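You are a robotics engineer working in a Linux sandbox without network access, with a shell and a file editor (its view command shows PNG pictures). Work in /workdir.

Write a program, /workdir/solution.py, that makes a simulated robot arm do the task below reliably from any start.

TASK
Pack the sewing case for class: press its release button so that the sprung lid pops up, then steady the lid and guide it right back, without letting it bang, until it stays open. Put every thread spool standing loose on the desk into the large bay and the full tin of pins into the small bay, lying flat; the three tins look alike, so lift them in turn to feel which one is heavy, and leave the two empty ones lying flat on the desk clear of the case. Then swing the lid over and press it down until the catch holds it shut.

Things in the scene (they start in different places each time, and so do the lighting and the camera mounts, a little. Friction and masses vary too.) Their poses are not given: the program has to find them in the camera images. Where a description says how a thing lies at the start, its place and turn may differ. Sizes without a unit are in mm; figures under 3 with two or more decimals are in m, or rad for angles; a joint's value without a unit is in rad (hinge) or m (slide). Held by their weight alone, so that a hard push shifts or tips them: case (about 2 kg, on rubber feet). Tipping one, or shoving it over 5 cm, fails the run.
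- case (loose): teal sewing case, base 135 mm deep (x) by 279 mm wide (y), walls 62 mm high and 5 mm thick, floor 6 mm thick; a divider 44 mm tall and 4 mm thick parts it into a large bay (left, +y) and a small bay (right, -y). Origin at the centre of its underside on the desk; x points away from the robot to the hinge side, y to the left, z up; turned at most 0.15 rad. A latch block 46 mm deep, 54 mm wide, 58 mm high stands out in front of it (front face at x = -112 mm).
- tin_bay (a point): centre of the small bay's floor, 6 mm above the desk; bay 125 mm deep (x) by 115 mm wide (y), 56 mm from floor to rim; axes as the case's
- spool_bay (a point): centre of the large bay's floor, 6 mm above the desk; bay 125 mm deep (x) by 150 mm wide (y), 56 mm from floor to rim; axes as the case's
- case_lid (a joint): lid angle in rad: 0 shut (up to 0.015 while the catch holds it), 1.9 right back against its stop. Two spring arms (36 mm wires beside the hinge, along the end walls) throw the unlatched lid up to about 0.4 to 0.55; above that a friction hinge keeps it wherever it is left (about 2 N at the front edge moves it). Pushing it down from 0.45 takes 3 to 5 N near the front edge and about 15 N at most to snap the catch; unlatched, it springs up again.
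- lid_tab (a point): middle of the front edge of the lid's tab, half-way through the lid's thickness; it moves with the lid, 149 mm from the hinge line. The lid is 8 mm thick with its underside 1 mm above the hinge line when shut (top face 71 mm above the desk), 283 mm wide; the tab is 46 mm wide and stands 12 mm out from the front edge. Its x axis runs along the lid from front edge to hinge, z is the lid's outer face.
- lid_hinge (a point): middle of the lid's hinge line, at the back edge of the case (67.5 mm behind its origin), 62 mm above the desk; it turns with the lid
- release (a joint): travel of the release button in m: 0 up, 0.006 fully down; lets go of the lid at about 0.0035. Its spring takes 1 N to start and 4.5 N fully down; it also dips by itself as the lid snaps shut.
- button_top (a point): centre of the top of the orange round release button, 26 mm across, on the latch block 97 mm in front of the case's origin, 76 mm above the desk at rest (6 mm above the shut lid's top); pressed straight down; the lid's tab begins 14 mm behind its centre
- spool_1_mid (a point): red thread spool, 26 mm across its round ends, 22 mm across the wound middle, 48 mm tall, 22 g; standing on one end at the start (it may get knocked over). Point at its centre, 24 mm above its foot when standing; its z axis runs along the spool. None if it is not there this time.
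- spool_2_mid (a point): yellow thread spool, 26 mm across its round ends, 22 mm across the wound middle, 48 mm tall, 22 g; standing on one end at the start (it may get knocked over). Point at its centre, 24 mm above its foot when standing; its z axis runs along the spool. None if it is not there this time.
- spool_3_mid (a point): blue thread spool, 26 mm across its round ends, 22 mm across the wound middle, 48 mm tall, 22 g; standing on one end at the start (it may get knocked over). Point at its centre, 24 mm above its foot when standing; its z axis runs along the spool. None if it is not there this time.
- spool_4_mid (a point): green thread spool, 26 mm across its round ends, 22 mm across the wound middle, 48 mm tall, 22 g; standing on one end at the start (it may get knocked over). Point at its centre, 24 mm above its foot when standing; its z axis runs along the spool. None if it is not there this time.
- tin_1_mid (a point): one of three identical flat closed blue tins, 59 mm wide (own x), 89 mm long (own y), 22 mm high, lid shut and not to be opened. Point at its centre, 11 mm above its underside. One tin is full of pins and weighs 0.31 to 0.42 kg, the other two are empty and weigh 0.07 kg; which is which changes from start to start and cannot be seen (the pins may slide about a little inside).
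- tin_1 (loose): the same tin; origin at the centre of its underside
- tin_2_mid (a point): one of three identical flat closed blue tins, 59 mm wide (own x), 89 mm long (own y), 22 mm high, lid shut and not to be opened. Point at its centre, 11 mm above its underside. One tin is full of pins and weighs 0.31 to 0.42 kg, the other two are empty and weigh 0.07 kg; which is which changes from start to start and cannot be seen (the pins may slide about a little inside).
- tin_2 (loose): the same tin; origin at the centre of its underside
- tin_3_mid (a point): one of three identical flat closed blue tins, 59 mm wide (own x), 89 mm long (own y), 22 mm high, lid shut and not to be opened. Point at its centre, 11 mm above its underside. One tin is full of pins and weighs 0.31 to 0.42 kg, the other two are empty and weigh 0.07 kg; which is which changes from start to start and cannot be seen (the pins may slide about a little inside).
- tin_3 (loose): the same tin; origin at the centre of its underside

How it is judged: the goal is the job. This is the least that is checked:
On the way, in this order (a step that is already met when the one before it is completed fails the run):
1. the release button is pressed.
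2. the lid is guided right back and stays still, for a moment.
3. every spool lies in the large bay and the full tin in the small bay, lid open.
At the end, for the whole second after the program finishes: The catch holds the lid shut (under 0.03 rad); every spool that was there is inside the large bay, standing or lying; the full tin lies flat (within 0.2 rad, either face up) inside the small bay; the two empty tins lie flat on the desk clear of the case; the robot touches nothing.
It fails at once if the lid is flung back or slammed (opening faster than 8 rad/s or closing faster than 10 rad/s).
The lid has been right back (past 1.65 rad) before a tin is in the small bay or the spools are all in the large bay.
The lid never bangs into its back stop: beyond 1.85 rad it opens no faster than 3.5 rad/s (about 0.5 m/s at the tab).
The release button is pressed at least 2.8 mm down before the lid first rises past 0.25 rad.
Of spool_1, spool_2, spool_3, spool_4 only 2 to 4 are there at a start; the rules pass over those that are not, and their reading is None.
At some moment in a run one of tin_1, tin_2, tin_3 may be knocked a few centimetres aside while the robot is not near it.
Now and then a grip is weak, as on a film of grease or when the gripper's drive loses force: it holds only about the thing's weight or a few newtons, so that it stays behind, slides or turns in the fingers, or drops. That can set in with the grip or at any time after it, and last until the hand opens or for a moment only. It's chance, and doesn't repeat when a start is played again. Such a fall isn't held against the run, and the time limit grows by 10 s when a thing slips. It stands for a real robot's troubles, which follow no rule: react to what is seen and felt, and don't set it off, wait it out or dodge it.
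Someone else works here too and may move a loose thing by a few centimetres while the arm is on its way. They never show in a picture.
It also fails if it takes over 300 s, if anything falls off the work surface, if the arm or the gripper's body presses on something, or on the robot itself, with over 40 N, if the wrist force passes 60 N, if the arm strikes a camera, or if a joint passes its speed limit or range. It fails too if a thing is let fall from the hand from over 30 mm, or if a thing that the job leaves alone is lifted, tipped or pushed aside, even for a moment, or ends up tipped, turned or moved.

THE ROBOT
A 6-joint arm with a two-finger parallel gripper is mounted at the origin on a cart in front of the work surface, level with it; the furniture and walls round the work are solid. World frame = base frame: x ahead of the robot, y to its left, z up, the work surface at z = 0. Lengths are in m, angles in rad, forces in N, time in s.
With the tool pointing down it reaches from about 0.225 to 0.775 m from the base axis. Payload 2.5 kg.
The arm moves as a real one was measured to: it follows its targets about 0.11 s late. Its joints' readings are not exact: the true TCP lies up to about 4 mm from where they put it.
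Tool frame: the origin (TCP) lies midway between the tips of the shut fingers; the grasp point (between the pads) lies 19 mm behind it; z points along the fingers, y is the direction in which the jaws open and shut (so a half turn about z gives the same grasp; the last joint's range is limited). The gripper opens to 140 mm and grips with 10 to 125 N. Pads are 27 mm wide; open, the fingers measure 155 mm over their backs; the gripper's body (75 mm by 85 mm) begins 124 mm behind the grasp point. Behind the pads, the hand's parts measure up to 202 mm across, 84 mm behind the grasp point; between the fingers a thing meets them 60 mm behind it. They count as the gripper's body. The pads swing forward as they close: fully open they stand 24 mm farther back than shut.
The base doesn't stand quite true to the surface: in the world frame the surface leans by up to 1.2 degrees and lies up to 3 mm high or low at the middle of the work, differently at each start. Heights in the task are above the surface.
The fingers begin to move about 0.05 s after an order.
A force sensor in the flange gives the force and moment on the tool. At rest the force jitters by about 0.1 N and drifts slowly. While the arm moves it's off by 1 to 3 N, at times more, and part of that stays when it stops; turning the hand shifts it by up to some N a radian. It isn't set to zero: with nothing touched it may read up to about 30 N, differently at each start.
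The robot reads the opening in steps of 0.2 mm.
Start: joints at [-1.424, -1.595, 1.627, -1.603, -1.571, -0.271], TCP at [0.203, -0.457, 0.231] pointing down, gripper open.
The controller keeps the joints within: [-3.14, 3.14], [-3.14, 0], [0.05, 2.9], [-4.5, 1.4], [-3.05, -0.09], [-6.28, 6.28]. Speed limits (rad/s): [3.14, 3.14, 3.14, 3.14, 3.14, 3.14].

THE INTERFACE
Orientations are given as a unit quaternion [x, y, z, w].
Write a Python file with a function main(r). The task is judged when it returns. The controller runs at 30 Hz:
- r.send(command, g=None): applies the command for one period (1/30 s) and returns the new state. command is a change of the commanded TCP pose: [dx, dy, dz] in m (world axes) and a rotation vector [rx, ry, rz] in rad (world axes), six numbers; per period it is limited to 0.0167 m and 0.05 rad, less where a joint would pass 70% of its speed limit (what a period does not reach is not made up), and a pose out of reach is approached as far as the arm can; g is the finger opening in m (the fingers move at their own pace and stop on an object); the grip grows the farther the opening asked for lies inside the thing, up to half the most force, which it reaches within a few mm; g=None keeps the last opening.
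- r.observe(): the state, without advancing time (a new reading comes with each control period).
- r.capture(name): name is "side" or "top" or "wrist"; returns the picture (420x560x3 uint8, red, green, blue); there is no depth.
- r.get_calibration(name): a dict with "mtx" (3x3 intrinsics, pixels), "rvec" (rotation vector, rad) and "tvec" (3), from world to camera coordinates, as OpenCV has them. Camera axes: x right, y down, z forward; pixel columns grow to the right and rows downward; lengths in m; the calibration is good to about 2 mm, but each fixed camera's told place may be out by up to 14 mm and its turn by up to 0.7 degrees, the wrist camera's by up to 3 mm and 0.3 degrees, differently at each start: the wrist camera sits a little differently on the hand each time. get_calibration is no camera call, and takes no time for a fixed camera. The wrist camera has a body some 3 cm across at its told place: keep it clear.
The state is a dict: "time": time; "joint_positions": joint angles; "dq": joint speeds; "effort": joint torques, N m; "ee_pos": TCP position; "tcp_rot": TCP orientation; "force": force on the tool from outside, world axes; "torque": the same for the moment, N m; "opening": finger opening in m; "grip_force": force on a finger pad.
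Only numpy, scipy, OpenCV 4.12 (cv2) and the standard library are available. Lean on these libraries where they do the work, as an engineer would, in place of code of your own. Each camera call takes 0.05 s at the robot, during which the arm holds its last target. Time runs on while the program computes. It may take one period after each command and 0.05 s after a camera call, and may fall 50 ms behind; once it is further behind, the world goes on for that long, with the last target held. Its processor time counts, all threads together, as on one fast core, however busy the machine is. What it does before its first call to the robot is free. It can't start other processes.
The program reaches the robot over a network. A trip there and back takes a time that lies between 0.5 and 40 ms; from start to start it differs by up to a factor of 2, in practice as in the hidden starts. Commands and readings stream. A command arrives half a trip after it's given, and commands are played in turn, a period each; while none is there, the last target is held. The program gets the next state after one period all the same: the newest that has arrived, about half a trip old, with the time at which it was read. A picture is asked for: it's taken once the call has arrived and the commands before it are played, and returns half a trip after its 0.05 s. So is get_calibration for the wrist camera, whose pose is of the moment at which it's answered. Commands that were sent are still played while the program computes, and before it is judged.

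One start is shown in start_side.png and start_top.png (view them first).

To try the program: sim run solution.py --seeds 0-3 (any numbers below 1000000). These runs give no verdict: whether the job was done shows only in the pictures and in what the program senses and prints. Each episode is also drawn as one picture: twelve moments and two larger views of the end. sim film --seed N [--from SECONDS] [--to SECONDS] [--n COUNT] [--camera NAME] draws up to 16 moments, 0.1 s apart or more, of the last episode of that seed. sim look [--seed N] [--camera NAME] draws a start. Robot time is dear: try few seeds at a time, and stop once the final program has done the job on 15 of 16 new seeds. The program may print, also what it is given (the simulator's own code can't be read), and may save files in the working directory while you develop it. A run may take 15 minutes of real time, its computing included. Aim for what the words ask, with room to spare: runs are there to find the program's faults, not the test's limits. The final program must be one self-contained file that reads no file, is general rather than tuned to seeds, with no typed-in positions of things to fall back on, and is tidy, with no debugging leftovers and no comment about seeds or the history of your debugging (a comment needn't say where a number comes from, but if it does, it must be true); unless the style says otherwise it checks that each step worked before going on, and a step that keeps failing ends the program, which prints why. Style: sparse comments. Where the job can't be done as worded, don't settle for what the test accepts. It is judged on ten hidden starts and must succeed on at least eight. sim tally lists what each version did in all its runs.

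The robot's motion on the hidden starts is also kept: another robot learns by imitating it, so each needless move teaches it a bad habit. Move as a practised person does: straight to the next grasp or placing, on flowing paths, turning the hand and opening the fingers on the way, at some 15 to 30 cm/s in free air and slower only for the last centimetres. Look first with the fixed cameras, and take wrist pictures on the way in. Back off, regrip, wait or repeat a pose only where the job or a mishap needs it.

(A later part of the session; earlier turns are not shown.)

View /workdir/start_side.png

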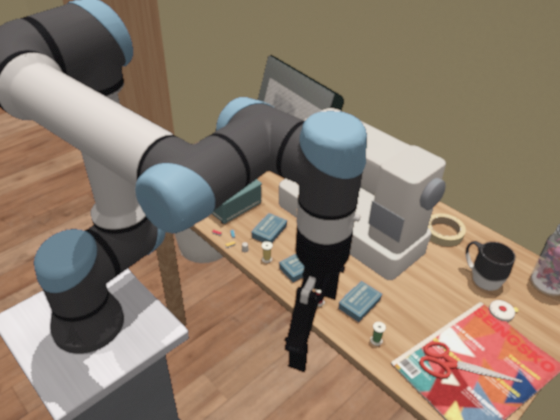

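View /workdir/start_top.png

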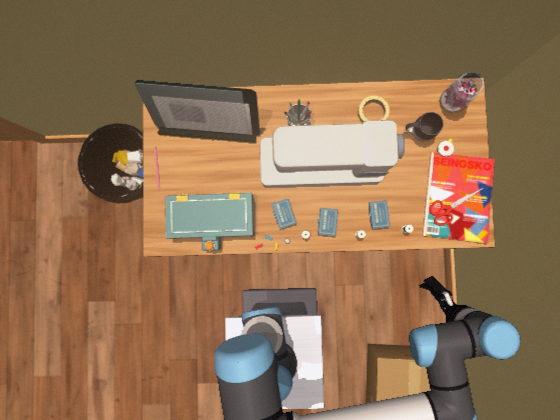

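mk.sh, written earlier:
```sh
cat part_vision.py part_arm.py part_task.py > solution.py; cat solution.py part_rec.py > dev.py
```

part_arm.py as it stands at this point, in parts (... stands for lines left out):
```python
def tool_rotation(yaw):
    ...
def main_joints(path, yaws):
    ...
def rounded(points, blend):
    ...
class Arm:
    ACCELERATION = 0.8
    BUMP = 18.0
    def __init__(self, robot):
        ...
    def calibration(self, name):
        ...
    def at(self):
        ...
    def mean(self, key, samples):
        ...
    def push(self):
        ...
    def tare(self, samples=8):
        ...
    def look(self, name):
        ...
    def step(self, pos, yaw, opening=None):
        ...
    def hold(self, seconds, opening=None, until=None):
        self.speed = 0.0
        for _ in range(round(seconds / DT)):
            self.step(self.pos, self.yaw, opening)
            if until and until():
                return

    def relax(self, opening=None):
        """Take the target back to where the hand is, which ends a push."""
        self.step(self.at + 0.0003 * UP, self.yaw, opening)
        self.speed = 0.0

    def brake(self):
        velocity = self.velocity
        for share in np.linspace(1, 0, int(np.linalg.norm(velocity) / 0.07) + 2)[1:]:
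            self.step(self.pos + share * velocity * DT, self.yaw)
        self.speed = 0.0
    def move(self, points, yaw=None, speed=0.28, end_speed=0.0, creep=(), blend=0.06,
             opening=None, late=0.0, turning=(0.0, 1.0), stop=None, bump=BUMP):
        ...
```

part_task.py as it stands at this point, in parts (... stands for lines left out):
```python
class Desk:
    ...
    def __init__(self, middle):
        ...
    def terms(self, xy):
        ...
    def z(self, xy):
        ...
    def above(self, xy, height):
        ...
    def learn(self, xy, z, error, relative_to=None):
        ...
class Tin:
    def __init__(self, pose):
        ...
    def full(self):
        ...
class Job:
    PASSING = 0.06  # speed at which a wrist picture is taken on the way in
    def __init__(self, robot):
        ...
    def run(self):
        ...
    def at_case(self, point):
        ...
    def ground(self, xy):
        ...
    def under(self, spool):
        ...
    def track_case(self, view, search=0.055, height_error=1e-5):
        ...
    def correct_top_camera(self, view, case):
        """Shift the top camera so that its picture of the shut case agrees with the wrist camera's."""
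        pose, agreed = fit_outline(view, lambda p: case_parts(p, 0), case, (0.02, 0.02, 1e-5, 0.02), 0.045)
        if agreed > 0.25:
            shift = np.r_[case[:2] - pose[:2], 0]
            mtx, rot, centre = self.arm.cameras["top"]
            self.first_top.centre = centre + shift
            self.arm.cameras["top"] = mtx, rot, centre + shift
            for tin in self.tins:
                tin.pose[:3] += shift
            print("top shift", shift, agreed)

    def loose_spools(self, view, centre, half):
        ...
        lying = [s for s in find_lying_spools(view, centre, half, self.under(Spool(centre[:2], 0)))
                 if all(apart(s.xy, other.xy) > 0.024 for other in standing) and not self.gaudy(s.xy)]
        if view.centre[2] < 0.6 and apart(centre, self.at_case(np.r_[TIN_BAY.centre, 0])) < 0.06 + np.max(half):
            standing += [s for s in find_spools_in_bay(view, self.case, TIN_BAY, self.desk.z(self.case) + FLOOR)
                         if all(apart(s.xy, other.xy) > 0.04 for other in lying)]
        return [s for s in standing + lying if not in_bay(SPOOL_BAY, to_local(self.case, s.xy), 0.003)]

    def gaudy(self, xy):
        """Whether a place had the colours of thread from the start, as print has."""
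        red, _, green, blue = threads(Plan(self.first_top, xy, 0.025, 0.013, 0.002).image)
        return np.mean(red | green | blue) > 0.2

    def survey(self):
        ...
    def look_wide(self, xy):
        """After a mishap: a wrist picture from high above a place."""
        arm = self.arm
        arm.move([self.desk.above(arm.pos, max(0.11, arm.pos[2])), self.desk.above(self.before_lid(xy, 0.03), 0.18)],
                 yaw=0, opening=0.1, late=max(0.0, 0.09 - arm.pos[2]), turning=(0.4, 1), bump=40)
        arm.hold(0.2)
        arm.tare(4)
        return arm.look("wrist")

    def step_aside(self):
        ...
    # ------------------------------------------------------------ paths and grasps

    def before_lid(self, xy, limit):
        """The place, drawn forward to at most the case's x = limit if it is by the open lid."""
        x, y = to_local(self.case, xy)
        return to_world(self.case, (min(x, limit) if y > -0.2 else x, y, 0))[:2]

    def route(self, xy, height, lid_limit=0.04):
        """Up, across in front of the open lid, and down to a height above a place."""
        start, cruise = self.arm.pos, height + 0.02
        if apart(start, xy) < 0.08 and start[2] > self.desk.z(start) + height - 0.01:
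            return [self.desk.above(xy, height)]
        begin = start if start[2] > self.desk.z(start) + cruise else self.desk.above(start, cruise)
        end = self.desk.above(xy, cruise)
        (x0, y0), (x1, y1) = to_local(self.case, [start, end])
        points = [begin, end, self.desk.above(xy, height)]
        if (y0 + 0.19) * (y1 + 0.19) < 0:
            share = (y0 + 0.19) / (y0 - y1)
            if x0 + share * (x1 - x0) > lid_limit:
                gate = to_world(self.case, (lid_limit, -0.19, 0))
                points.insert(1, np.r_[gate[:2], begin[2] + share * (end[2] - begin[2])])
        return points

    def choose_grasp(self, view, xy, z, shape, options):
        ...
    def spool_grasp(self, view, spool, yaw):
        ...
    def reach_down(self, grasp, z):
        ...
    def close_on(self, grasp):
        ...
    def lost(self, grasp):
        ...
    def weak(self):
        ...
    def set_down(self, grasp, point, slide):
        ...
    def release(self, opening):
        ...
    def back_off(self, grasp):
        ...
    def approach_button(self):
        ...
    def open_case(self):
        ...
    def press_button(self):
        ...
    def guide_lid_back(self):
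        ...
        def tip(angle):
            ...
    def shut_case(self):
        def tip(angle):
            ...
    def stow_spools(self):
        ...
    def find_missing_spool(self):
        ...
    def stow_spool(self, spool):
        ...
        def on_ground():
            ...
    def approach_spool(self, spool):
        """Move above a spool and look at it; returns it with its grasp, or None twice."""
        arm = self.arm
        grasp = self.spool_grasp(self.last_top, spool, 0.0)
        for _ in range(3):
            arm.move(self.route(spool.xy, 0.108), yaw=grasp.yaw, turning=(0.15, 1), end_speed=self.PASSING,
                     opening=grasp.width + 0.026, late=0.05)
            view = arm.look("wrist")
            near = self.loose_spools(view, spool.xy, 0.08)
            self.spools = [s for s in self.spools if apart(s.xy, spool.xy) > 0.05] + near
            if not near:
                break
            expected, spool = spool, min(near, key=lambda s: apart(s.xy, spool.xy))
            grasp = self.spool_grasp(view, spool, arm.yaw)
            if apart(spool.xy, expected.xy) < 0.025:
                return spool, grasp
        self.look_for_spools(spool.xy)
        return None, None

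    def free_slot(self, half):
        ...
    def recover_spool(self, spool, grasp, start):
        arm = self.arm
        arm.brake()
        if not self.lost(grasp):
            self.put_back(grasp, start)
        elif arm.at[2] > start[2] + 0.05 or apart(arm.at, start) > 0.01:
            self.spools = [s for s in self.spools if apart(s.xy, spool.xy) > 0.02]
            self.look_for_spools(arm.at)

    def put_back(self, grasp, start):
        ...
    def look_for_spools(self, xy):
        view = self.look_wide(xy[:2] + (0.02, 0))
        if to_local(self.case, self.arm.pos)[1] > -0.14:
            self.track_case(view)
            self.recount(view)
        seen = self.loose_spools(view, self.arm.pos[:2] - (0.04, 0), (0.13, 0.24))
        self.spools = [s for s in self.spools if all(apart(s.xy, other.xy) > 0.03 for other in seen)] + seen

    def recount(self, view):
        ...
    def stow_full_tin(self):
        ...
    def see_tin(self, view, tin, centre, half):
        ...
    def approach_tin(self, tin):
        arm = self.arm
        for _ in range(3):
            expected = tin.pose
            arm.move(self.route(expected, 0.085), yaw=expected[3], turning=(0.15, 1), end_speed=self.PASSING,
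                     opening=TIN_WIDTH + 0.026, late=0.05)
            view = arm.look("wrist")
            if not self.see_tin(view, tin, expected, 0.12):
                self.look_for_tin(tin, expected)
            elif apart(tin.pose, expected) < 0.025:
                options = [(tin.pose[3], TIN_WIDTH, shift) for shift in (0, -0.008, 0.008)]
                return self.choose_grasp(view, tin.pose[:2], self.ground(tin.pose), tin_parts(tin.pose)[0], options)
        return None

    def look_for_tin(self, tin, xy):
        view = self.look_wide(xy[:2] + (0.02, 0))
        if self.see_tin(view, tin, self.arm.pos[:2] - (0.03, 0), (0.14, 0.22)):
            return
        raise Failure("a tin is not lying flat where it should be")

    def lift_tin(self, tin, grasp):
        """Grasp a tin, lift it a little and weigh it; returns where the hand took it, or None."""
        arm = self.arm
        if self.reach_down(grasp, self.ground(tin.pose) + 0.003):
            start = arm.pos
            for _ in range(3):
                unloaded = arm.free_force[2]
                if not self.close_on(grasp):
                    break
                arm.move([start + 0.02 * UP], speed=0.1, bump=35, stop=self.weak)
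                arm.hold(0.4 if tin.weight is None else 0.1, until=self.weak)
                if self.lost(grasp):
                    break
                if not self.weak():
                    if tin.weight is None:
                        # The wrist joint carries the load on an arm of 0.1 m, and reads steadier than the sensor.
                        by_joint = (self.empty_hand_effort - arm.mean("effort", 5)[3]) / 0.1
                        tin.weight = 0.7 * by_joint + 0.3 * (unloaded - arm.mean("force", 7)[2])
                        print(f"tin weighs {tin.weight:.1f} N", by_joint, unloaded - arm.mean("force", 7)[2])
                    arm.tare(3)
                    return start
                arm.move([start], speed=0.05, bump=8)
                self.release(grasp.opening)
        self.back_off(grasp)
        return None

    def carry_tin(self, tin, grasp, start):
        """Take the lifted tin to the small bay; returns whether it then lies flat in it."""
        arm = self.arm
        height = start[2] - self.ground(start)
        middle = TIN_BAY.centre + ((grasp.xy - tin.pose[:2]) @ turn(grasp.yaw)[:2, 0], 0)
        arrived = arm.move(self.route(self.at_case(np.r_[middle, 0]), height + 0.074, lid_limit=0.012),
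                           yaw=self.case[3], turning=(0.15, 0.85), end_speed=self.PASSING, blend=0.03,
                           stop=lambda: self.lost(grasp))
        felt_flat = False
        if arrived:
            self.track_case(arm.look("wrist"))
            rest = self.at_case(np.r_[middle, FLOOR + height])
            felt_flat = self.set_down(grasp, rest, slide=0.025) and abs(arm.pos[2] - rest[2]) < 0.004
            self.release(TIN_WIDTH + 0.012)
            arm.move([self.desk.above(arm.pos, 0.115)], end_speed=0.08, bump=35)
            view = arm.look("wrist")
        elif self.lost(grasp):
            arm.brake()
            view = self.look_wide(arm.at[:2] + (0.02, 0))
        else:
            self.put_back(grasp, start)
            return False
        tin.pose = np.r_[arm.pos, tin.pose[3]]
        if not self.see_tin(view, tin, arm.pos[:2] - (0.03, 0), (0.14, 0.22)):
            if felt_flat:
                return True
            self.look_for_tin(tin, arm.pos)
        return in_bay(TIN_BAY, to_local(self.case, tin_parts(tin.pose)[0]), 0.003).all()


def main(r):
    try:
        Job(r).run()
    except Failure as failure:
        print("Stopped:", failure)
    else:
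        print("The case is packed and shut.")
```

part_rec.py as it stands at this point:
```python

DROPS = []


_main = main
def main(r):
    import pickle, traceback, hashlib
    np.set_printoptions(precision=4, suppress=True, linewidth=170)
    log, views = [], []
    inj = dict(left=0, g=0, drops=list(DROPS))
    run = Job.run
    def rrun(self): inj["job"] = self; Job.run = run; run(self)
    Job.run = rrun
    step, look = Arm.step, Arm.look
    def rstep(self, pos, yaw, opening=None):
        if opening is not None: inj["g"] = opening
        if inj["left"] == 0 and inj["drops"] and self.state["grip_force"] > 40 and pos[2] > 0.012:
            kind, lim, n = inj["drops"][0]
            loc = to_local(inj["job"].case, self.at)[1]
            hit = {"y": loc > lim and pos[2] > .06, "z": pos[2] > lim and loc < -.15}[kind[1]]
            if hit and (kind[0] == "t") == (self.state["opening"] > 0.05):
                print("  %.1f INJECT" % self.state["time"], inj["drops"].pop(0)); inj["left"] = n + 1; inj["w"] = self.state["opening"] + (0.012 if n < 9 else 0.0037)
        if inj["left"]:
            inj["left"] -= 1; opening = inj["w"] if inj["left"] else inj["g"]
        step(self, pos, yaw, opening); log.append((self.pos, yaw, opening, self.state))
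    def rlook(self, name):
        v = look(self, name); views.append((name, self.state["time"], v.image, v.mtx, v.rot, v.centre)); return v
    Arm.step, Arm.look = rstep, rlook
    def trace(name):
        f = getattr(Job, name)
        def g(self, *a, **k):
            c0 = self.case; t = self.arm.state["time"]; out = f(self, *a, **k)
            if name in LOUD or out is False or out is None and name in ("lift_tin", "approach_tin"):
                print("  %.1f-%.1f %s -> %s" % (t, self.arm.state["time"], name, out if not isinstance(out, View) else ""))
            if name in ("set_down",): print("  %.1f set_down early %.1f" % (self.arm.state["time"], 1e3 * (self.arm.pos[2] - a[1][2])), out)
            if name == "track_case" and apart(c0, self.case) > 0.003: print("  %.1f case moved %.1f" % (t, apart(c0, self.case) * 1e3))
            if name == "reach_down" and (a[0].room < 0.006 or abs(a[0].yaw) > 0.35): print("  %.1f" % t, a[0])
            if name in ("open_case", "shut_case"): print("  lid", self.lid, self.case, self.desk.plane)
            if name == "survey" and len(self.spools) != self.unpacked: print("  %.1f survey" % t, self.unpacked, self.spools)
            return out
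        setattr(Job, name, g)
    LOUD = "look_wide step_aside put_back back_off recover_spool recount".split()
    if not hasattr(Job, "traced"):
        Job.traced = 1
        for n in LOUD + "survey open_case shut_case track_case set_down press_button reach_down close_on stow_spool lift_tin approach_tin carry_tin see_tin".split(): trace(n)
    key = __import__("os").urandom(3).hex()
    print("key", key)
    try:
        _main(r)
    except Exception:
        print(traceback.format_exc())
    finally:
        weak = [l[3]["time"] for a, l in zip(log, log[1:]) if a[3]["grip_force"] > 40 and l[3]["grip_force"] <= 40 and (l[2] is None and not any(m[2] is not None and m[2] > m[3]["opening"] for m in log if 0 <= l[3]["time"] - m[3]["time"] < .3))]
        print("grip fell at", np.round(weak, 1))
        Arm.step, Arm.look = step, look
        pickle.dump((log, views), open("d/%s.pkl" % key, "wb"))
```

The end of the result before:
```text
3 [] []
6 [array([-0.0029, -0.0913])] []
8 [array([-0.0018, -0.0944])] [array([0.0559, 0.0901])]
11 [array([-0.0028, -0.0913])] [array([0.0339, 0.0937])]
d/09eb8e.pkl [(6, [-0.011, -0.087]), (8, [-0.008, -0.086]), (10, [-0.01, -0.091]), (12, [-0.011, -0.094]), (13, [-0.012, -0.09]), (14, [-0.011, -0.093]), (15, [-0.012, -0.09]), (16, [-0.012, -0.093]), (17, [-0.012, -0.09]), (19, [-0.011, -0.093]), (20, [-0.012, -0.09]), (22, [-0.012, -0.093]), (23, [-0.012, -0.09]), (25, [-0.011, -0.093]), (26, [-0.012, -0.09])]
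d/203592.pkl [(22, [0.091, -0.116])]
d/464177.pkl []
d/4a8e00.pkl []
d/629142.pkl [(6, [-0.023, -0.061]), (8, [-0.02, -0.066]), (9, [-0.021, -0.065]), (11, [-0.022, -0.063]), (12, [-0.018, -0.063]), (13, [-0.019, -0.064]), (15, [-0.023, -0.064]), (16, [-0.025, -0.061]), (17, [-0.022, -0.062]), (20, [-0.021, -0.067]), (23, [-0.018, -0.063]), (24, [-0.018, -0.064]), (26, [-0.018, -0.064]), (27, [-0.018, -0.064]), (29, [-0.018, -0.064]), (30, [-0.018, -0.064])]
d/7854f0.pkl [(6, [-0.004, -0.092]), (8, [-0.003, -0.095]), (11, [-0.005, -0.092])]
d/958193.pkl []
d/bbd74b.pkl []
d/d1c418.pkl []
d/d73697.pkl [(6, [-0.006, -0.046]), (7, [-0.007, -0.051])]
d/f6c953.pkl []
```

```bash
cd /workdir; python3 - <<'E'
def rep(a,b,n=1):
    global s
    assert s.count(a)>=1,a
    s=s.replace(a,b)
s=open('part_arm.py').read()
rep('''    def relax(self, opening=None):
        """Take the target back to where the hand is, which ends a push."""
        self.step(self.at + 0.0003 * UP, self.yaw, opening)
        self.speed = 0.0
''','''    def relax(self):
        """Take the target back to where the hand is, which ends a push."""
        target, self.speed = self.at + 0.0003 * UP, 0.0
        while np.linalg.norm(target - self.pos) > 1e-6:
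            self.step(target, self.yaw)
''')
open('part_arm.py','w').write(s)
s=open('part_task.py').read()
rep('''            print("top shift", shift, agreed)
''','')
rep('''print(f"tin weighs {tin.weight:.1f} N", by_joint, unloaded - arm.mean("force", 7)[2])''','''print(f"This tin weighs {tin.weight:.1f} N.")''')
rep("opening=grasp.width + 0.026, late=0.05)","opening=grasp.width + 0.026, late=self.rise_to_clear())")
rep("opening=TIN_WIDTH + 0.026, late=0.05)","opening=TIN_WIDTH + 0.026, late=self.rise_to_clear())")
rep("late=max(0.0, 0.09 - arm.pos[2])","late=self.rise_to_clear()")
rep('''    def route(self''','''    def rise_to_clear(self):
        """How far the hand must rise before the fingers may spread."""
        return max(0.0, self.desk.z(self.arm.pos) + 0.078 - self.arm.pos[2])

    def route(self''')
rep('''            self.spools = [s for s in self.spools if apart(s.xy, spool.xy) > 0.05] + near
''','''            self.note_spools(near, gone=spool)
''')
rep('''        arm.brake()
        if not self.lost(grasp):
            self.put_back(grasp, start)
        elif arm.at[2] > start[2] + 0.05 or apart(arm.at, start) > 0.01:
            self.spools = [s for s in self.spools if apart(s.xy, spool.xy) > 0.02]
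''','''        carried = apart(arm.at, start)
        arm.brake()
        if not self.lost(grasp):
            self.put_back(grasp, start)
        elif carried > 0.03:
            self.note_spools([], gone=spool)
''')
rep('''        seen = self.loose_spools(view, self.arm.pos[:2] - (0.04, 0), (0.13, 0.24))
        self.spools = [s for s in self.spools if all(apart(s.xy, other.xy) > 0.03 for other in seen)] + seen
''','''        self.note_spools(self.loose_spools(view, self.arm.pos[:2] - (0.04, 0), (0.13, 0.24)))
''')
rep('''    def gaudy(self''','''    def note_spools(self, seen, gone=None):
        self.spools = seen + [s for s in self.spools
                              if s is not gone and all(apart(s.xy, other.xy) > 0.025 for other in seen)]

    def gaudy(self''')
a=s.index("    def carry_tin"); b=s.index("def main")
s=s[:a]+'''    def carry_tin(self, tin, grasp, start):
        """Take the lifted tin to the small bay; returns whether it then lies flat in it."""
        arm = self.arm
        height = start[2] - self.ground(start)
        middle = TIN_BAY.centre + ((grasp.xy - tin.pose[:2]) @ turn(grasp.yaw)[:2, 0], 0)
        early = None
        for _ in range(2):
            if not arm.move(self.route(self.at_case(np.r_[middle, 0]), height + 0.074, lid_limit=0.012),
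                            yaw=self.case[3], turning=(0.15, 0.85), end_speed=self.PASSING, blend=0.03,
                            stop=lambda: self.lost(grasp)):
                break
            self.track_case(arm.look("wrist"))
            rest = self.at_case(np.r_[middle, FLOOR + height])
            self.set_down(grasp, rest, slide=0.025)
            early = arm.pos[2] - rest[2]
            if early < 0.028 or self.lost(grasp):
                break

        felt_flat = False
        if self.lost(grasp):
            arm.brake()
            view = self.look_wide(arm.at[:2] + (0.02, 0))
        elif early is None or early > 0.04:
            self.put_back(grasp, start)
            return False
        else:
            felt_flat = abs(early) < 0.004
            self.release(TIN_WIDTH + 0.012)
            arm.move([self.desk.above(arm.pos, 0.115)], end_speed=0.08, bump=35)
            view = arm.look("wrist")
        tin.pose = np.r_[arm.pos, tin.pose[3]]
        if not self.see_tin(view, tin, arm.pos[:2] - (0.03, 0), (0.14, 0.22)):
            if felt_flat:
                return True
            self.look_for_tin(tin, arm.pos)
        return in_bay(TIN_BAY, to_local(self.case, tin_parts(tin.pose)[0]), 0.005).all()


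'''+s[b:]
rep('''        if self.see_tin(view, tin, self.arm.pos[:2] - (0.03, 0), (0.14, 0.22)):
            return
        raise Failure("a tin is not lying flat where it should be")''','''        if not self.see_tin(view, tin, self.arm.pos[:2] - (0.03, 0), (0.14, 0.22)):
            raise Failure("a tin is not to be seen lying flat where it went")''')
open('part_task.py','w').write(s)
s=open('part_rec.py').read()
rep('''        if inj["left"]:
''','''        if FAULTS and "job" in inj:
            j = inj["job"]; lo = j.desk.z(pos) + FAULTS[0][1]
            import inspect
            names = [f.function for f in inspect.stack(0)[:6]]
            if FAULTS[0][0] in names:
                if pos[2] < lo: inj["hit"] = True; pos = np.r_[pos[:2], lo]
            elif inj.pop("hit", 0) or 0: print("  FAULT done", FAULTS.pop(0))
            if inj.get("hit") and pos[2] > lo + .03: inj.pop("hit"); print("  FAULT done", FAULTS.pop(0))
        if inj["left"]:
''')
rep("DROPS = []\n","DROPS = []\nFAULTS = []\n")
open('part_rec.py','w').write(s)
E
sh mk.sh; sed 's/^DROPS = \[\]/DROPS = [("sy",-0.14,6),("sz",0.045,6),("ty",-0.45,6)]/; s/^FAULTS = \[\]/FAULTS = [("press_button",0.088),("shut_case",0.082)]/' dev.py > inj.py; sim run inj.py --seeds 0
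```

```text
seed 0: ran (53.99 s, 0.15 s of it while the program computed)
  peaks (forces smoothed over 0.04 s; joint_speed as a share of its limit): {'wrist_N': 22.46, 'joint_speed': 0.58}
  printed:
    key e0386e
      3.4 case moved 8.8
      3.4-5.0 press_button -> False
      FAULT done ('press_button', 0.088)
      lid 1.8902564102564103 [ 0.5563  0.2113  0.0052 -0.1467] [ 0.0038 -0.0008  0.0116]
      14.1 INJECT ('sy', -0.14, 6)
      14.6-15.4 look_wide -> 
      15.4-15.4 recount -> None
      14.5-15.4 recover_spool -> None
      9.5-15.4 stow_spool -> False
      16.8 Grasp(xy=array([0.5345, 0.1248]), yaw=np.float64(1.1467861657105338), width=0.026, opening=0.052, room=0.009)
      20.9 set_down early 0.8 True
      26.2 INJECT ('sz', 0.045, 6)
      26.6-26.7 recover_spool -> None
      21.2-26.7 stow_spool -> False
      32.7 set_down early -0.4 True
    This tin weighs 3.3 N.
      37.1 INJECT ('ty', -0.45, 6)
      37.6-38.5 look_wide -> 
      43.7 set_down early 1.5 True
      FAULT done ('shut_case', 0.082)
      lid 0.0 [ 0.5576  0.2114  0.0052 -0.1464] [0.0046 0.0039 0.0103]
    The case is packed and shut.
    grip fell at []
seed 0 drawn, picture: /workdir/pics/film_17_0.png
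1 run
```

View /workdir/pics/film_17_0.png

```bash
cd /workdir; sed -n '/^# -* the job/,$p' solution.py; awk 'length>120' solution.py; python3 -m pyflakes solution.py
```

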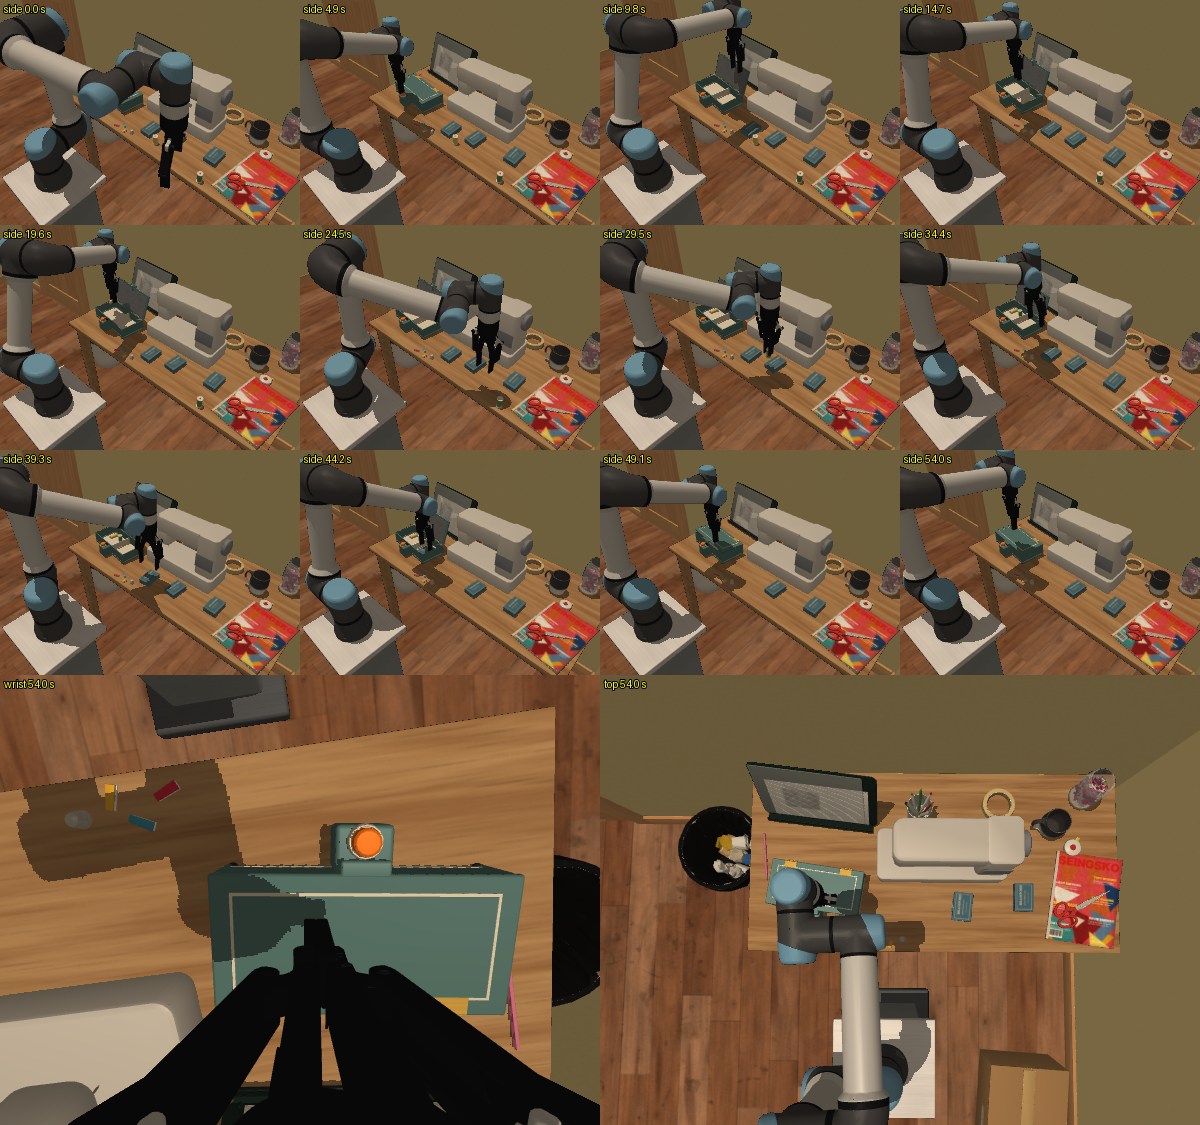

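```text
# ---------------------------------------------------------------- the job

class Desk:
    """The desk's plane, estimated from what the hand has touched and seen."""

    def __init__(self, middle):
        self.middle = middle
        self.rows = list(np.diag(1 / np.array([0.004, 0.012, 0.012])))
        self.values = [0.0] * 3
        self.plane = np.zeros(3)

    def terms(self, xy):
        return np.r_[1, xy[:2] - self.middle]

    def z(self, xy):
        return self.terms(xy) @ self.plane

    def above(self, xy, height):
        return np.r_[xy[:2], self.z(xy) + height]

    def learn(self, xy, z, error, relative_to=None):
        terms = self.terms(xy) - (0 if relative_to is None else self.terms(relative_to))
        self.rows.append(terms / error)
        self.values.append(z / error)
        self.plane = np.linalg.lstsq(np.array(self.rows), np.array(self.values), rcond=None)[0]


class Tin:
    def __init__(self, pose):
        self.pose, self.weight = pose, None

    @property
    def full(self):
        return self.weight is not None and self.weight > (EMPTY_WEIGHT + FULL_WEIGHT) / 2


class Job:
    PASSING = 0.06  # speed at which a wrist picture is taken on the way in

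    def __init__(self, robot):
        self.arm = Arm(robot)
        self.first_top = view = self.arm.look("top")
        self.arm.hold(0.1)
        self.empty_hand_effort = self.arm.mean("effort", 4)[3]

        area = (np.mean(REACH), 0), (np.ptp(REACH) / 2, REACH[1])
        self.case = find_shut_case(view, *area)
        if self.case is None:
            raise Failure("the case is not in the top picture")
        self.lid = 0.0
        self.arm.gains["top"] = white_balance(view, self.case)
        view.balance(self.arm.gains["top"])
        self.tins = [Tin(pose) for pose in find_flat_tins(view, *area, 0)[:3]]
        self.spools = [s for s in find_standing_spools(view, *area, 0) if np.hypot(*s.xy) < REACH[1]]
        if len(self.tins) < 3 or not self.spools:
            raise Failure(f"only {len(self.tins)} tins and {len(self.spools)} spools are in the top picture")
        self.spool_count = self.unpacked = len(self.spools)
        self.taken = []  # points in the large bay that spools take up, in the case's frame

        places = np.array([self.case[:2]] + [t.pose[:2] for t in self.tins] + [s.xy for s in self.spools])
        self.area = (places.min(0) + places.max(0)) / 2, np.ptp(places, axis=0) / 2 + (0.12, 0.16)
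        self.desk = Desk(self.area[0])
        self.seen_case_z = 0.0

    def run(self):
        self.open_case()
        self.stow_spools()
        self.stow_full_tin()
        self.shut_case()

    # ------------------------------------------------------------ keeping track

    def at_case(self, point):
        p = to_world(self.case, point)
        return self.desk.above(p, point[2])

    def ground(self, xy):
        """Height of the desk or of a bay's floor."""
        local = to_local(self.case, xy)
        return self.desk.z(xy) + FLOOR * (in_bay(TIN_BAY, local) or in_bay(SPOOL_BAY, local))

    def under(self, spool):
        """Height of what a spool rests on, which after a fall may be a tin."""
        half = (TIN_LENGTH / 2, TIN_WIDTH / 2)
        on_tin = spool.axis is not None and any(np.all(np.abs(to_local(t.pose, spool.xy)) < half) for t in self.tins)
        return self.ground(spool.xy) + TIN_HEIGHT * on_tin

    def track_case(self, view, search=0.055, height_error=1e-5):
        """Update the case's pose from a wrist picture; returns whether it was seen."""
        pose, agreed = fit_outline(view, lambda p: case_parts(p, self.lid), self.case,
                                   (0.02, 0.02, height_error, 0.15), search)
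        seen = agreed > 0.25 and abs(pose[2]) < 0.018
        if seen:
            self.case = pose
        return seen

    def correct_top_camera(self, view, case):
        """Shift the top camera so that its picture of the shut case agrees with the wrist camera's."""
        pose, agreed = fit_outline(view, lambda p: case_parts(p, 0), case, (0.02, 0.02, 1e-5, 0.02), 0.045)
        if agreed > 0.25:
            shift = np.r_[case[:2] - pose[:2], 0]
            mtx, rot, centre = self.arm.cameras["top"]
            self.first_top.centre = centre + shift
            self.arm.cameras["top"] = mtx, rot, centre + shift
            for tin in self.tins:
                tin.pose[:3] += shift

    def loose_spools(self, view, centre, half):
        standing = find_standing_spools(view, centre, half, self.desk.z(centre))
        lying = [s for s in find_lying_spools(view, centre, half, self.under(Spool(centre[:2], 0)))
                 if all(apart(s.xy, other.xy) > 0.024 for other in standing) and not self.gaudy(s.xy)]
        if view.centre[2] < 0.6 and apart(centre, self.at_case(np.r_[TIN_BAY.centre, 0])) < 0.06 + np.max(half):
            standing += [s for s in find_spools_in_bay(view, self.case, TIN_BAY, self.desk.z(self.case) + FLOOR)
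                         if all(apart(s.xy, other.xy) > 0.04 for other in lying)]
        return [s for s in standing + lying if not in_bay(SPOOL_BAY, to_local(self.case, s.xy), 0.003)]

    def note_spools(self, seen, gone=None):
        self.spools = seen + [s for s in self.spools
                              if s is not gone and all(apart(s.xy, other.xy) > 0.025 for other in seen)]

    def gaudy(self, xy):
        """Whether a place had the colours of thread from the start, as print has."""
        red, _, green, blue = threads(Plan(self.first_top, xy, 0.025, 0.013, 0.002).image)
        return np.mean(red | green | blue) > 0.2

    def survey(self):
        """Update the loose things from the top camera."""
        view = self.last_top = self.arm.look("top")
        self.spools = self.loose_spools(view, *self.area)
        for pose in find_flat_tins(view, *self.area, 0)[:3]:
            nearest = min(self.tins, key=lambda t: apart(t.pose, pose))
            if apart(nearest.pose, pose) < 0.08:
                nearest.pose = pose

    def look_wide(self, xy):
        """After a mishap: a wrist picture from high above a place."""
        arm = self.arm
        arm.move([self.desk.above(arm.pos, max(0.11, arm.pos[2])), self.desk.above(self.before_lid(xy, 0.03), 0.18)],
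                 yaw=0, opening=0.1, late=self.rise_to_clear(), turning=(0.4, 1), bump=40)
        arm.hold(0.2)
        arm.tare(4)
        return arm.look("wrist")

    def step_aside(self):
        """After a mishap: draw the arm out of the top camera's way and survey."""
        arm = self.arm
        arm.move([self.desk.above(arm.pos, 0.18), self.at_case((-0.2, 0.08, 0.18))], yaw=0, bump=40)
        arm.hold(0.2)
        self.survey()

    # ------------------------------------------------------------ paths and grasps

    def before_lid(self, xy, limit):
        """The place, drawn forward to at most the case's x = limit if it is by the open lid."""
        x, y = to_local(self.case, xy)
        return to_world(self.case, (min(x, limit) if y > -0.2 else x, y, 0))[:2]

    def rise_to_clear(self):
        """How far the hand must rise before the fingers may spread."""
        return max(0.0, self.desk.z(self.arm.pos) + 0.078 - self.arm.pos[2])

    def route(self, xy, height, lid_limit=0.04):
        """Up, across in front of the open lid, and down to a height above a place."""
        start, cruise = self.arm.pos, height + 0.02
        if apart(start, xy) < 0.08 and start[2] > self.desk.z(start) + height - 0.01:
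            return [self.desk.above(xy, height)]
        begin = start if start[2] > self.desk.z(start) + cruise else self.desk.above(start, cruise)
        end = self.desk.above(xy, cruise)
        (x0, y0), (x1, y1) = to_local(self.case, [start, end])
        points = [begin, end, self.desk.above(xy, height)]
        if (y0 + 0.19) * (y1 + 0.19) < 0:
            share = (y0 + 0.19) / (y0 - y1)
            if x0 + share * (x1 - x0) > lid_limit:
                gate = to_world(self.case, (lid_limit, -0.19, 0))
                points.insert(1, np.r_[gate[:2], begin[2] + share * (end[2] - begin[2])])
        return points

    def choose_grasp(self, view, xy, z, shape, options):
        """Of the options (yaw, width, shift along the pads), the grasp with the most room for the fingers."""
        walls = np.vstack([outline(*SPOOL_BAY), outline(*TIN_BAY), outline(0, (0.0675, 0.1395)),
                           outline((-0.09, 0), (0.022, 0.027))])
        walls = to_world(self.case, np.c_[walls, np.zeros(len(walls))])[:, :2]
        lid = to_world(self.case, [(0.085, y, 0) for y in np.linspace(-0.14, 0.14, 40)])[:, :2]
        known = case_parts(self.case, self.lid) + [shape]
        if z > self.desk.z(xy) + 0.015:
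            known += [tin_parts(t.pose)[0] for t in self.tins]
        points = np.vstack([find_obstacles(view, xy, z + 0.02, known), walls[np.hypot(*(walls - xy).T) < 0.09]])
        ranked = []
        for (yaw, width, shift), play in itertools.product(options, (0.013, 0.009, 0.005)):
            at, half = xy + shift * turn(yaw)[:2, 0], width / 2 + play
            room = min(clearance(points, at, yaw, (PAD_HALF, half + FINGER_THICKNESS)),
                       clearance(lid, at, yaw, (0.02, half + 0.035)) + 0.004, play, 0.009)
            score = room + 0.1 * play - 0.005 * abs(yaw - options[0][0]) - 0.15 * abs(shift)
            ranked.append((score, Grasp(at, yaw, width, 2 * half, room)))
        return max(ranked, key=lambda r: r[0])[1]

    def spool_grasp(self, view, spool, yaw):
        z = self.under(spool)
        if spool.axis is None:
            angles = np.linspace(0, 2 * np.pi, 12, endpoint=False)
            shape = [np.r_[spool.xy + 0.0145 * turn(a)[:2, 0], z + h] for a in angles for h in (0, SPOOL_HEIGHT)]
            options = [(a, SPOOL_WIDTH, 0) for a in (yaw, *np.linspace(-1.2, 1.2, 9))]
        else:
            shape = to_world(np.r_[spool.xy, z, spool.axis], block(SPOOL_HEIGHT, SPOOL_WIDTH, SPOOL_WIDTH))
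            options = [(spool.axis, SPOOL_WIDTH, s) for s in (0, -0.008, 0.008)]
            options += [(wrap_half(spool.axis + np.pi / 2), SPOOL_HEIGHT, s) for s in (0, -0.006, 0.006)]
        return self.choose_grasp(view, spool.xy, z, np.array(shape), options)

    def reach_down(self, grasp, z):
        """Bring the open fingers down round a thing, feeling the way where there is little room."""
        arm = self.arm
        end = np.r_[grasp.xy, z]
        creep = (0.012, 0.06) if grasp.room > 0.003 else (0.065, 0.035)
        top = np.r_[grasp.xy, max(arm.pos[2] - 0.022, end[2] + 0.01)]
        share = np.linalg.norm(top - arm.pos) / (np.linalg.norm(top - arm.pos) + top[2] - end[2])
        if arm.move([top, end], yaw=grasp.yaw, speed=0.15, creep=[creep], blend=0.015,
                    opening=grasp.opening, turning=(0, share), bump=8):
            return True
        if arm.pos[2] < end[2] + 0.005:
            arm.move([arm.pos + 0.004 * UP], bump=40)
            return True
        return False

    def close_on(self, grasp):
        arm = self.arm
        arm.hold(0.6, grasp.width - 0.016, until=lambda: arm.state["grip_force"] > 40)
        arm.hold(0.07)
        return not self.lost(grasp) and arm.state["opening"] < grasp.width + 0.005

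    def lost(self, grasp):
        return self.arm.state["opening"] < grasp.width - 0.013

    def weak(self):
        return self.arm.state["grip_force"] < 15

    def set_down(self, grasp, point, slide):
        """Lower what is held, which may have slid by the length slide; returns whether it was felt to land."""
        arm = self.arm
        arm.tare()
        end = point - 0.008 * UP
        top = np.r_[end[:2], max(arm.pos[2] - 0.008, end[2] + 0.005)]
        ended = arm.move([top, end], speed=0.15, creep=[(slide + 0.008, 0.035), (0.013, 0.02)], blend=0.006,
                         bump=6, stop=lambda: self.lost(grasp))
        return not ended and not self.lost(grasp)

    def release(self, opening):
        self.arm.hold(0.4, opening, until=lambda: self.arm.state["opening"] > opening - 0.002)

    def back_off(self, grasp):
        self.release(grasp.opening)
        self.arm.move([self.desk.above(self.arm.pos, 0.09)], end_speed=0.1, bump=40)

    # ------------------------------------------------------------ the lid

    def approach_button(self):
        """Move above the button and look at the case; returns a top picture of the same moment."""
        arm = self.arm
        for _ in range(3):
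            expected = self.case
            arm.move(self.route(self.at_case(BUTTON + (0.008, 0, 0)), BUTTON[2] + 0.062), yaw=self.case[3],
                     opening=0, end_speed=self.PASSING, bump=40)
            arm.tare()
            view, top = arm.look("wrist"), arm.look("top")
            if self.track_case(view, search=0.08, height_error=0.005) and apart(self.case, expected) < 0.055:
                self.seen_case_z = self.case[2]
                arm.gains["wrist"] *= white_balance(view, self.case)
                return top
        raise Failure("the case is not in the wrist picture")

    def open_case(self):
        arm = self.arm
        top, shut = self.approach_button(), self.case
        for _ in range(4):
            if self.lid < 0.2 and not self.press_button():
                top, shut = self.approach_button(), self.case
                continue
            self.guide_lid_back()
            self.lid = LID_STOP
            arm.hold(0.1)
            view = arm.look("wrist")
            self.track_case(view)
            self.lid = find_lid_angle(view, self.case)
            if self.lid > 1.74:
                self.correct_top_camera(top, shut)
                return
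            front = self.at_case(BUTTON + (-0.007, 0, 0.06))
            arm.move([np.r_[front[:2], arm.pos[2]], front], blend=0.03)
        raise Failure(f"the lid does not stay open (at {self.lid:.2f} rad)")

    def press_button(self):
        arm = self.arm
        spot = self.at_case(BUTTON + (-0.007, 0, 0))
        spot[2] = self.seen_case_z + BUTTON[2]
        if arm.move([spot + 0.025 * UP, spot - 0.014 * UP], yaw=self.case[3], turning=(0, 0.5), speed=0.15,
                    creep=[(0.02, 0.035), (0.014, 0.016)], blend=0.015, bump=9):
            return False
        if abs(arm.pos[2] + BUTTON_TRAVEL - spot[2]) > 0.008:
            return False
        self.desk.learn(spot, arm.pos[2] + BUTTON_TRAVEL - BUTTON[2], 0.001)
        self.lid = 0.45
        return True

    def guide_lid_back(self):
        """Carry the lid's front edge round on the side of the shut fingers."""
        def tip(angle):
            # The fingers rise a little faster than the edge, so that friction helps to lift it.
            overlap = np.interp(angle, (0.4, 1.3), (0.026, 0.012))
            edge = on_lid((-LID_RADIUS, LID_HOLD_Y, LID_UNDER), angle) - overlap * UP
            face = on_lid((overlap - LID_RADIUS, LID_HOLD_Y, LID_UNDER), angle)
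            return self.at_case((edge if angle < np.pi / 2 else face) - (PAD_HALF, 0, 0))

        arm = self.arm
        angles = np.linspace(max(self.lid - 0.12, 0.4), LID_STOP - 0.03, 20)
        before = tip(angles[0]) - turn(self.case[3]) @ (0.008, 0, 0)
        arm.move([np.r_[arm.pos[:2], before[2]], before], speed=0.15, end_speed=0.05, blend=0.015, bump=35)
        arm.move([tip(a) for a in angles], speed=0.15, creep=[(0.015, 0.05)], bump=14,
                 stop=lambda: apart(arm.pos, tip(angles[-1])) < 0.012 and arm.push()[0] < -6)

    def shut_case(self):
        def tip(angle):
            face = on_lid((0.011 - LID_RADIUS, LID_HOLD_Y, LID_OVER), angle)
            face[0] = max(face[0], on_lid((-LID_RADIUS, 0, LID_OVER), angle)[0])
            return self.at_case(face + (PAD_HALF, 0, 0))

        arm = self.arm
        for _ in range(4):
            start = LID_STOP if self.lid > 1.5 else self.lid + 0.15
            behind = tip(start) + turn(self.case[3]) @ (0.01 * np.sin(start), 0, 0)
            top = self.at_case(on_lid((-LID_RADIUS, LID_HOLD_Y, LID_UNDER), min(start, np.pi / 2)) + (-0.02, 0, 0.028))
            points = ([top] if start > 1.2 else []) + [np.r_[behind[:2], top[2]], behind]
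            angles = np.linspace(start - 0.08, 0.09, 24)
            arm.move(points, yaw=self.case[3], speed=0.22, end_speed=0.06, blend=0.025, opening=0)
            if arm.move([tip(a) for a in angles], speed=0.16, end_speed=0.02):
                shut = tip(0)
                arm.move([shut - 0.004 * UP], speed=0.02, creep=[(0.009, 0.011)], bump=24,
                         stop=lambda: arm.push()[2] > 12 and arm.at[2] < shut[2] + 0.001)
                arm.relax()
            arm.move([np.r_[arm.pos[:2], max(arm.pos[2] + 0.02, tip(0)[2] + 0.095)]], speed=0.2, bump=45)
            view = arm.look("wrist")
            self.lid = 0.0
            self.track_case(view)
            self.lid = find_lid_angle(view, self.case)
            if self.lid < 0.15:
                return
        raise Failure(f"the catch does not hold the lid (at {self.lid:.2f} rad)")

    # ------------------------------------------------------------ the spools

    def stow_spools(self):
        self.survey()
        mishaps = 0
        while self.spools or self.unpacked > 0:
            if not self.spools:
                self.find_missing_spool()
            elif self.stow_spool(min(self.spools, key=lambda s: apart(s.xy, self.case))):
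                self.unpacked -= 1
                self.survey()
            else:
                mishaps += 1
                if mishaps > 7:
                    raise Failure("a spool cannot be got into its bay")

    def find_missing_spool(self):
        # Each bay is looked at from above the other, so that the thread of a standing spool shows.
        for y in (0.07, -0.09):
            self.look_for_spools(self.at_case((0.01, y, 0)))
            if self.spools or self.unpacked <= 0:
                return
        self.step_aside()
        if not self.spools:
            raise Failure("a spool is lost: it is neither on the desk nor in the case")

    def stow_spool(self, spool):
        arm = self.arm
        spool, grasp = self.approach_spool(spool)
        if spool is None:
            return False
        ground, height = self.under(spool), (0.027 if spool.axis is None else 0.005)
        if not (self.reach_down(grasp, ground + height) and self.close_on(grasp)):
            self.back_off(grasp)
            return False
        start = arm.pos
        half = ((SPOOL_WIDTH if spool.axis is None else SPOOL_WIDTH + SPOOL_HEIGHT - grasp.width) / 2, grasp.width / 2)

        def on_ground():
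            return arm.at[2] < start[2] + 0.012

        for _ in range(4):
            slot = self.free_slot(half)
            if not arm.move(self.route(self.at_case(np.r_[slot, 0]), height + 0.072), yaw=self.case[3],
                            turning=(0.15, 0.9), end_speed=self.PASSING, blend=0.04,
                            stop=lambda: self.lost(grasp) or (self.weak() and on_ground())):
                if self.lost(grasp) or not on_ground():
                    break
                arm.move([start + 0.0005 * UP], speed=0.06, bump=8)
                self.release(grasp.opening)
                if not self.close_on(grasp):
                    break
                continue
            self.track_case(arm.look("wrist"))
            rest = self.at_case(np.r_[slot, FLOOR + start[2] - ground])
            touched = self.set_down(grasp, rest, slide=0.02)
            if self.lost(grasp):
                break
            self.taken.append(outline(slot, half))
            early = arm.pos[2] - rest[2]
            if early < 0.018:
                if touched and abs(early) < 0.009:
                    self.desk.learn(rest, self.desk.z(rest) - self.desk.z(start) + early, 0.0025, relative_to=start)
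                self.release(grasp.width + 0.014)
                return True
            arm.move([self.desk.above(arm.pos, height + 0.08)], bump=40)
        self.recover_spool(spool, grasp, start)
        return False

    def approach_spool(self, spool):
        """Move above a spool and look at it; returns it with its grasp, or None twice."""
        arm = self.arm
        grasp = self.spool_grasp(self.last_top, spool, 0.0)
        for _ in range(3):
            arm.move(self.route(spool.xy, 0.108), yaw=grasp.yaw, turning=(0.15, 1), end_speed=self.PASSING,
                     opening=grasp.width + 0.026, late=self.rise_to_clear())
            view = arm.look("wrist")
            near = self.loose_spools(view, spool.xy, 0.08)
            self.note_spools(near, gone=spool)
            if not near:
                break
            expected, spool = spool, min(near, key=lambda s: apart(s.xy, spool.xy))
            grasp = self.spool_grasp(view, spool, arm.yaw)
            if apart(spool.xy, expected.xy) < 0.025:
                return spool, grasp
        self.look_for_spools(spool.xy)
        return None, None

    def free_slot(self, half):
        """Where in the large bay, in the case's frame, to put a spool with the given footprint."""
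        taken = np.vstack(self.taken + [outline(*SPOOL_BAY)])
        usual = [SPOOL_BAY.centre + (x, y) for x in (0.027, -0.027) for y in (0.031, -0.031)]
        others = [SPOOL_BAY.centre + (x, y) for x in np.linspace(-0.04, 0.04, 7) for y in np.linspace(-0.045, 0.045, 9)]
        reach = max(half[0], PAD_HALF), half[1] + 0.007 + FINGER_THICKNESS
        return max(usual + others, key=lambda slot: min(clearance(taken, slot, 0, reach), 0.007))

    def recover_spool(self, spool, grasp, start):
        arm = self.arm
        carried = apart(arm.at, start)
        arm.brake()
        if not self.lost(grasp):
            self.put_back(grasp, start)
        elif carried > 0.03:
            self.note_spools([], gone=spool)
            self.look_for_spools(arm.at)

    def put_back(self, grasp, start):
        """Return what is held to where it was picked up."""
        arm = self.arm
        arm.move([np.r_[arm.pos[:2], start[2] + 0.11], start + 0.11 * UP, start + 0.05 * UP], yaw=grasp.yaw,
                 speed=0.2, end_speed=self.PASSING, turning=(0.1, 0.8), blend=0.03, bump=40)
        self.set_down(grasp, start, slide=0.05)
        self.back_off(grasp)

    def look_for_spools(self, xy):
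        view = self.look_wide(xy[:2] + (0.02, 0))
        if to_local(self.case, self.arm.pos)[1] > -0.14:
            self.track_case(view)
            self.recount(view)
        self.note_spools(self.loose_spools(view, self.arm.pos[:2] - (0.04, 0), (0.13, 0.24)))

    def recount(self, view):
        """Take stock of the large bay by the colours of thread in it."""
        z = self.desk.z(self.case) + 0.02
        plan = Plan(view, self.case, (0.09, 0.16), z, 0.0015)
        patches = [to_local(self.case, plan.points(opened(mask, 1))) for mask in threads(plan.image)]
        patches = [p[in_bay(SPOOL_BAY, p)] for p in patches]
        patches = [p for p in patches if 25 < len(p) < 700]
        self.taken += [p[::3] + shift for p in patches for shift in ((0.004, 0), (-0.004, 0), (0, 0.004), (0, -0.004))]
        self.unpacked = min(self.unpacked, self.spool_count - len(patches))

    # ------------------------------------------------------------ the tins

    def stow_full_tin(self):
        for _ in range(10):
            if all(t.weight is not None and not t.full for t in self.tins):
                max(self.tins, key=lambda t: t.weight).weight = None
            tin = min(self.tins, key=lambda t: (not t.full, t.weight is not None, apart(t.pose, self.arm.pos)))
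            grasp = self.approach_tin(tin)
            start = self.lift_tin(tin, grasp) if grasp else None
            if start is None:
                continue
            if not tin.full:
                self.set_down(grasp, start, slide=0.02)
                self.release(grasp.opening)
            elif self.carry_tin(tin, grasp, start):
                return
        raise Failure("the full tin cannot be got into its bay")

    def see_tin(self, view, tin, centre, half):
        """Update a tin's pose from a wrist picture; returns whether it is there."""
        others = [t for t in self.tins if t is not tin]
        poses = [p for p in find_flat_tins(view, centre, half, self.ground(centre))
                 if all(apart(p, t.pose) > 0.055 for t in others)]
        if not poses:
            return False
        tin.pose = min(poses, key=lambda p: apart(p, tin.pose))
        offset = self.seen_case_z - self.desk.z(self.at_case(BUTTON))
        pose, agreed = fit_outline(view, tin_parts, tin.pose + (0, 0, offset, 0), (0.01, 0.01, 0.002, 0.1), 0,
                                   case_parts(self.case, self.lid))
        if agreed > 0.2 and abs(pose[2] - offset - self.desk.z(pose)) < 0.012:
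            tin.pose = pose
            self.desk.learn(pose, pose[2] - offset, 0.0025)
        return True

    def approach_tin(self, tin):
        arm = self.arm
        for _ in range(3):
            expected = tin.pose
            arm.move(self.route(expected, 0.085), yaw=expected[3], turning=(0.15, 1), end_speed=self.PASSING,
                     opening=TIN_WIDTH + 0.026, late=self.rise_to_clear())
            view = arm.look("wrist")
            if not self.see_tin(view, tin, expected, 0.12):
                self.look_for_tin(tin, expected)
            elif apart(tin.pose, expected) < 0.025:
                options = [(tin.pose[3], TIN_WIDTH, shift) for shift in (0, -0.008, 0.008)]
                return self.choose_grasp(view, tin.pose[:2], self.ground(tin.pose), tin_parts(tin.pose)[0], options)
        return None

    def look_for_tin(self, tin, xy):
        view = self.look_wide(xy[:2] + (0.02, 0))
        if not self.see_tin(view, tin, self.arm.pos[:2] - (0.03, 0), (0.14, 0.22)):
            raise Failure("a tin is not to be seen lying flat where it went")

    def lift_tin(self, tin, grasp):
        """Grasp a tin, lift it a little and weigh it; returns where the hand took it, or None."""
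        arm = self.arm
        if self.reach_down(grasp, self.ground(tin.pose) + 0.003):
            start = arm.pos
            for _ in range(3):
                unloaded = arm.free_force[2]
                if not self.close_on(grasp):
                    break
                arm.move([start + 0.02 * UP], speed=0.1, bump=35, stop=self.weak)
                arm.hold(0.4 if tin.weight is None else 0.1, until=self.weak)
                if self.lost(grasp):
                    break
                if not self.weak():
                    if tin.weight is None:
                        # The wrist joint carries the load on an arm of 0.1 m, and reads steadier than the sensor.
                        by_joint = (self.empty_hand_effort - arm.mean("effort", 5)[3]) / 0.1
                        tin.weight = 0.7 * by_joint + 0.3 * (unloaded - arm.mean("force", 7)[2])
                        print(f"This tin weighs {tin.weight:.1f} N.")
                    arm.tare(3)
                    return start
                arm.move([start], speed=0.05, bump=8)
                self.release(grasp.opening)
        self.back_off(grasp)
        return None

    def carry_tin(self, tin, grasp, start):
        """Take the lifted tin to the small bay; returns whether it then lies flat in it."""
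        arm = self.arm
        height = start[2] - self.ground(start)
        middle = TIN_BAY.centre + ((grasp.xy - tin.pose[:2]) @ turn(grasp.yaw)[:2, 0], 0)
        early = None
        for _ in range(2):
            if not arm.move(self.route(self.at_case(np.r_[middle, 0]), height + 0.074, lid_limit=0.012),
                            yaw=self.case[3], turning=(0.15, 0.85), end_speed=self.PASSING, blend=0.03,
                            stop=lambda: self.lost(grasp)):
                break
            self.track_case(arm.look("wrist"))
            rest = self.at_case(np.r_[middle, FLOOR + height])
            self.set_down(grasp, rest, slide=0.025)
            early = arm.pos[2] - rest[2]
            if early < 0.028 or self.lost(grasp):
                break

        felt_flat = False
        if self.lost(grasp):
            arm.brake()
            view = self.look_wide(arm.at[:2] + (0.02, 0))
        elif early is None or early > 0.04:
            self.put_back(grasp, start)
            return False
        else:
            felt_flat = abs(early) < 0.004
            self.release(TIN_WIDTH + 0.012)
            arm.move([self.desk.above(arm.pos, 0.115)], end_speed=0.08, bump=35)
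            view = arm.look("wrist")
        tin.pose = np.r_[arm.pos, tin.pose[3]]
        if not self.see_tin(view, tin, arm.pos[:2] - (0.03, 0), (0.14, 0.22)):
            if felt_flat:
                return True
            self.look_for_tin(tin, arm.pos)
        return in_bay(TIN_BAY, to_local(self.case, tin_parts(tin.pose)[0]), 0.005).all()


def main(r):
    try:
        Job(r).run()
    except Failure as failure:
        print("Stopped:", failure)
    else:
        print("The case is packed and shut.")
    usable = (value > 35) & (hue > min(desk_hue, 31) + 6) & ((value < 235) | (hue > 70) | (hue > 39) & (saturation > 0.42))
```

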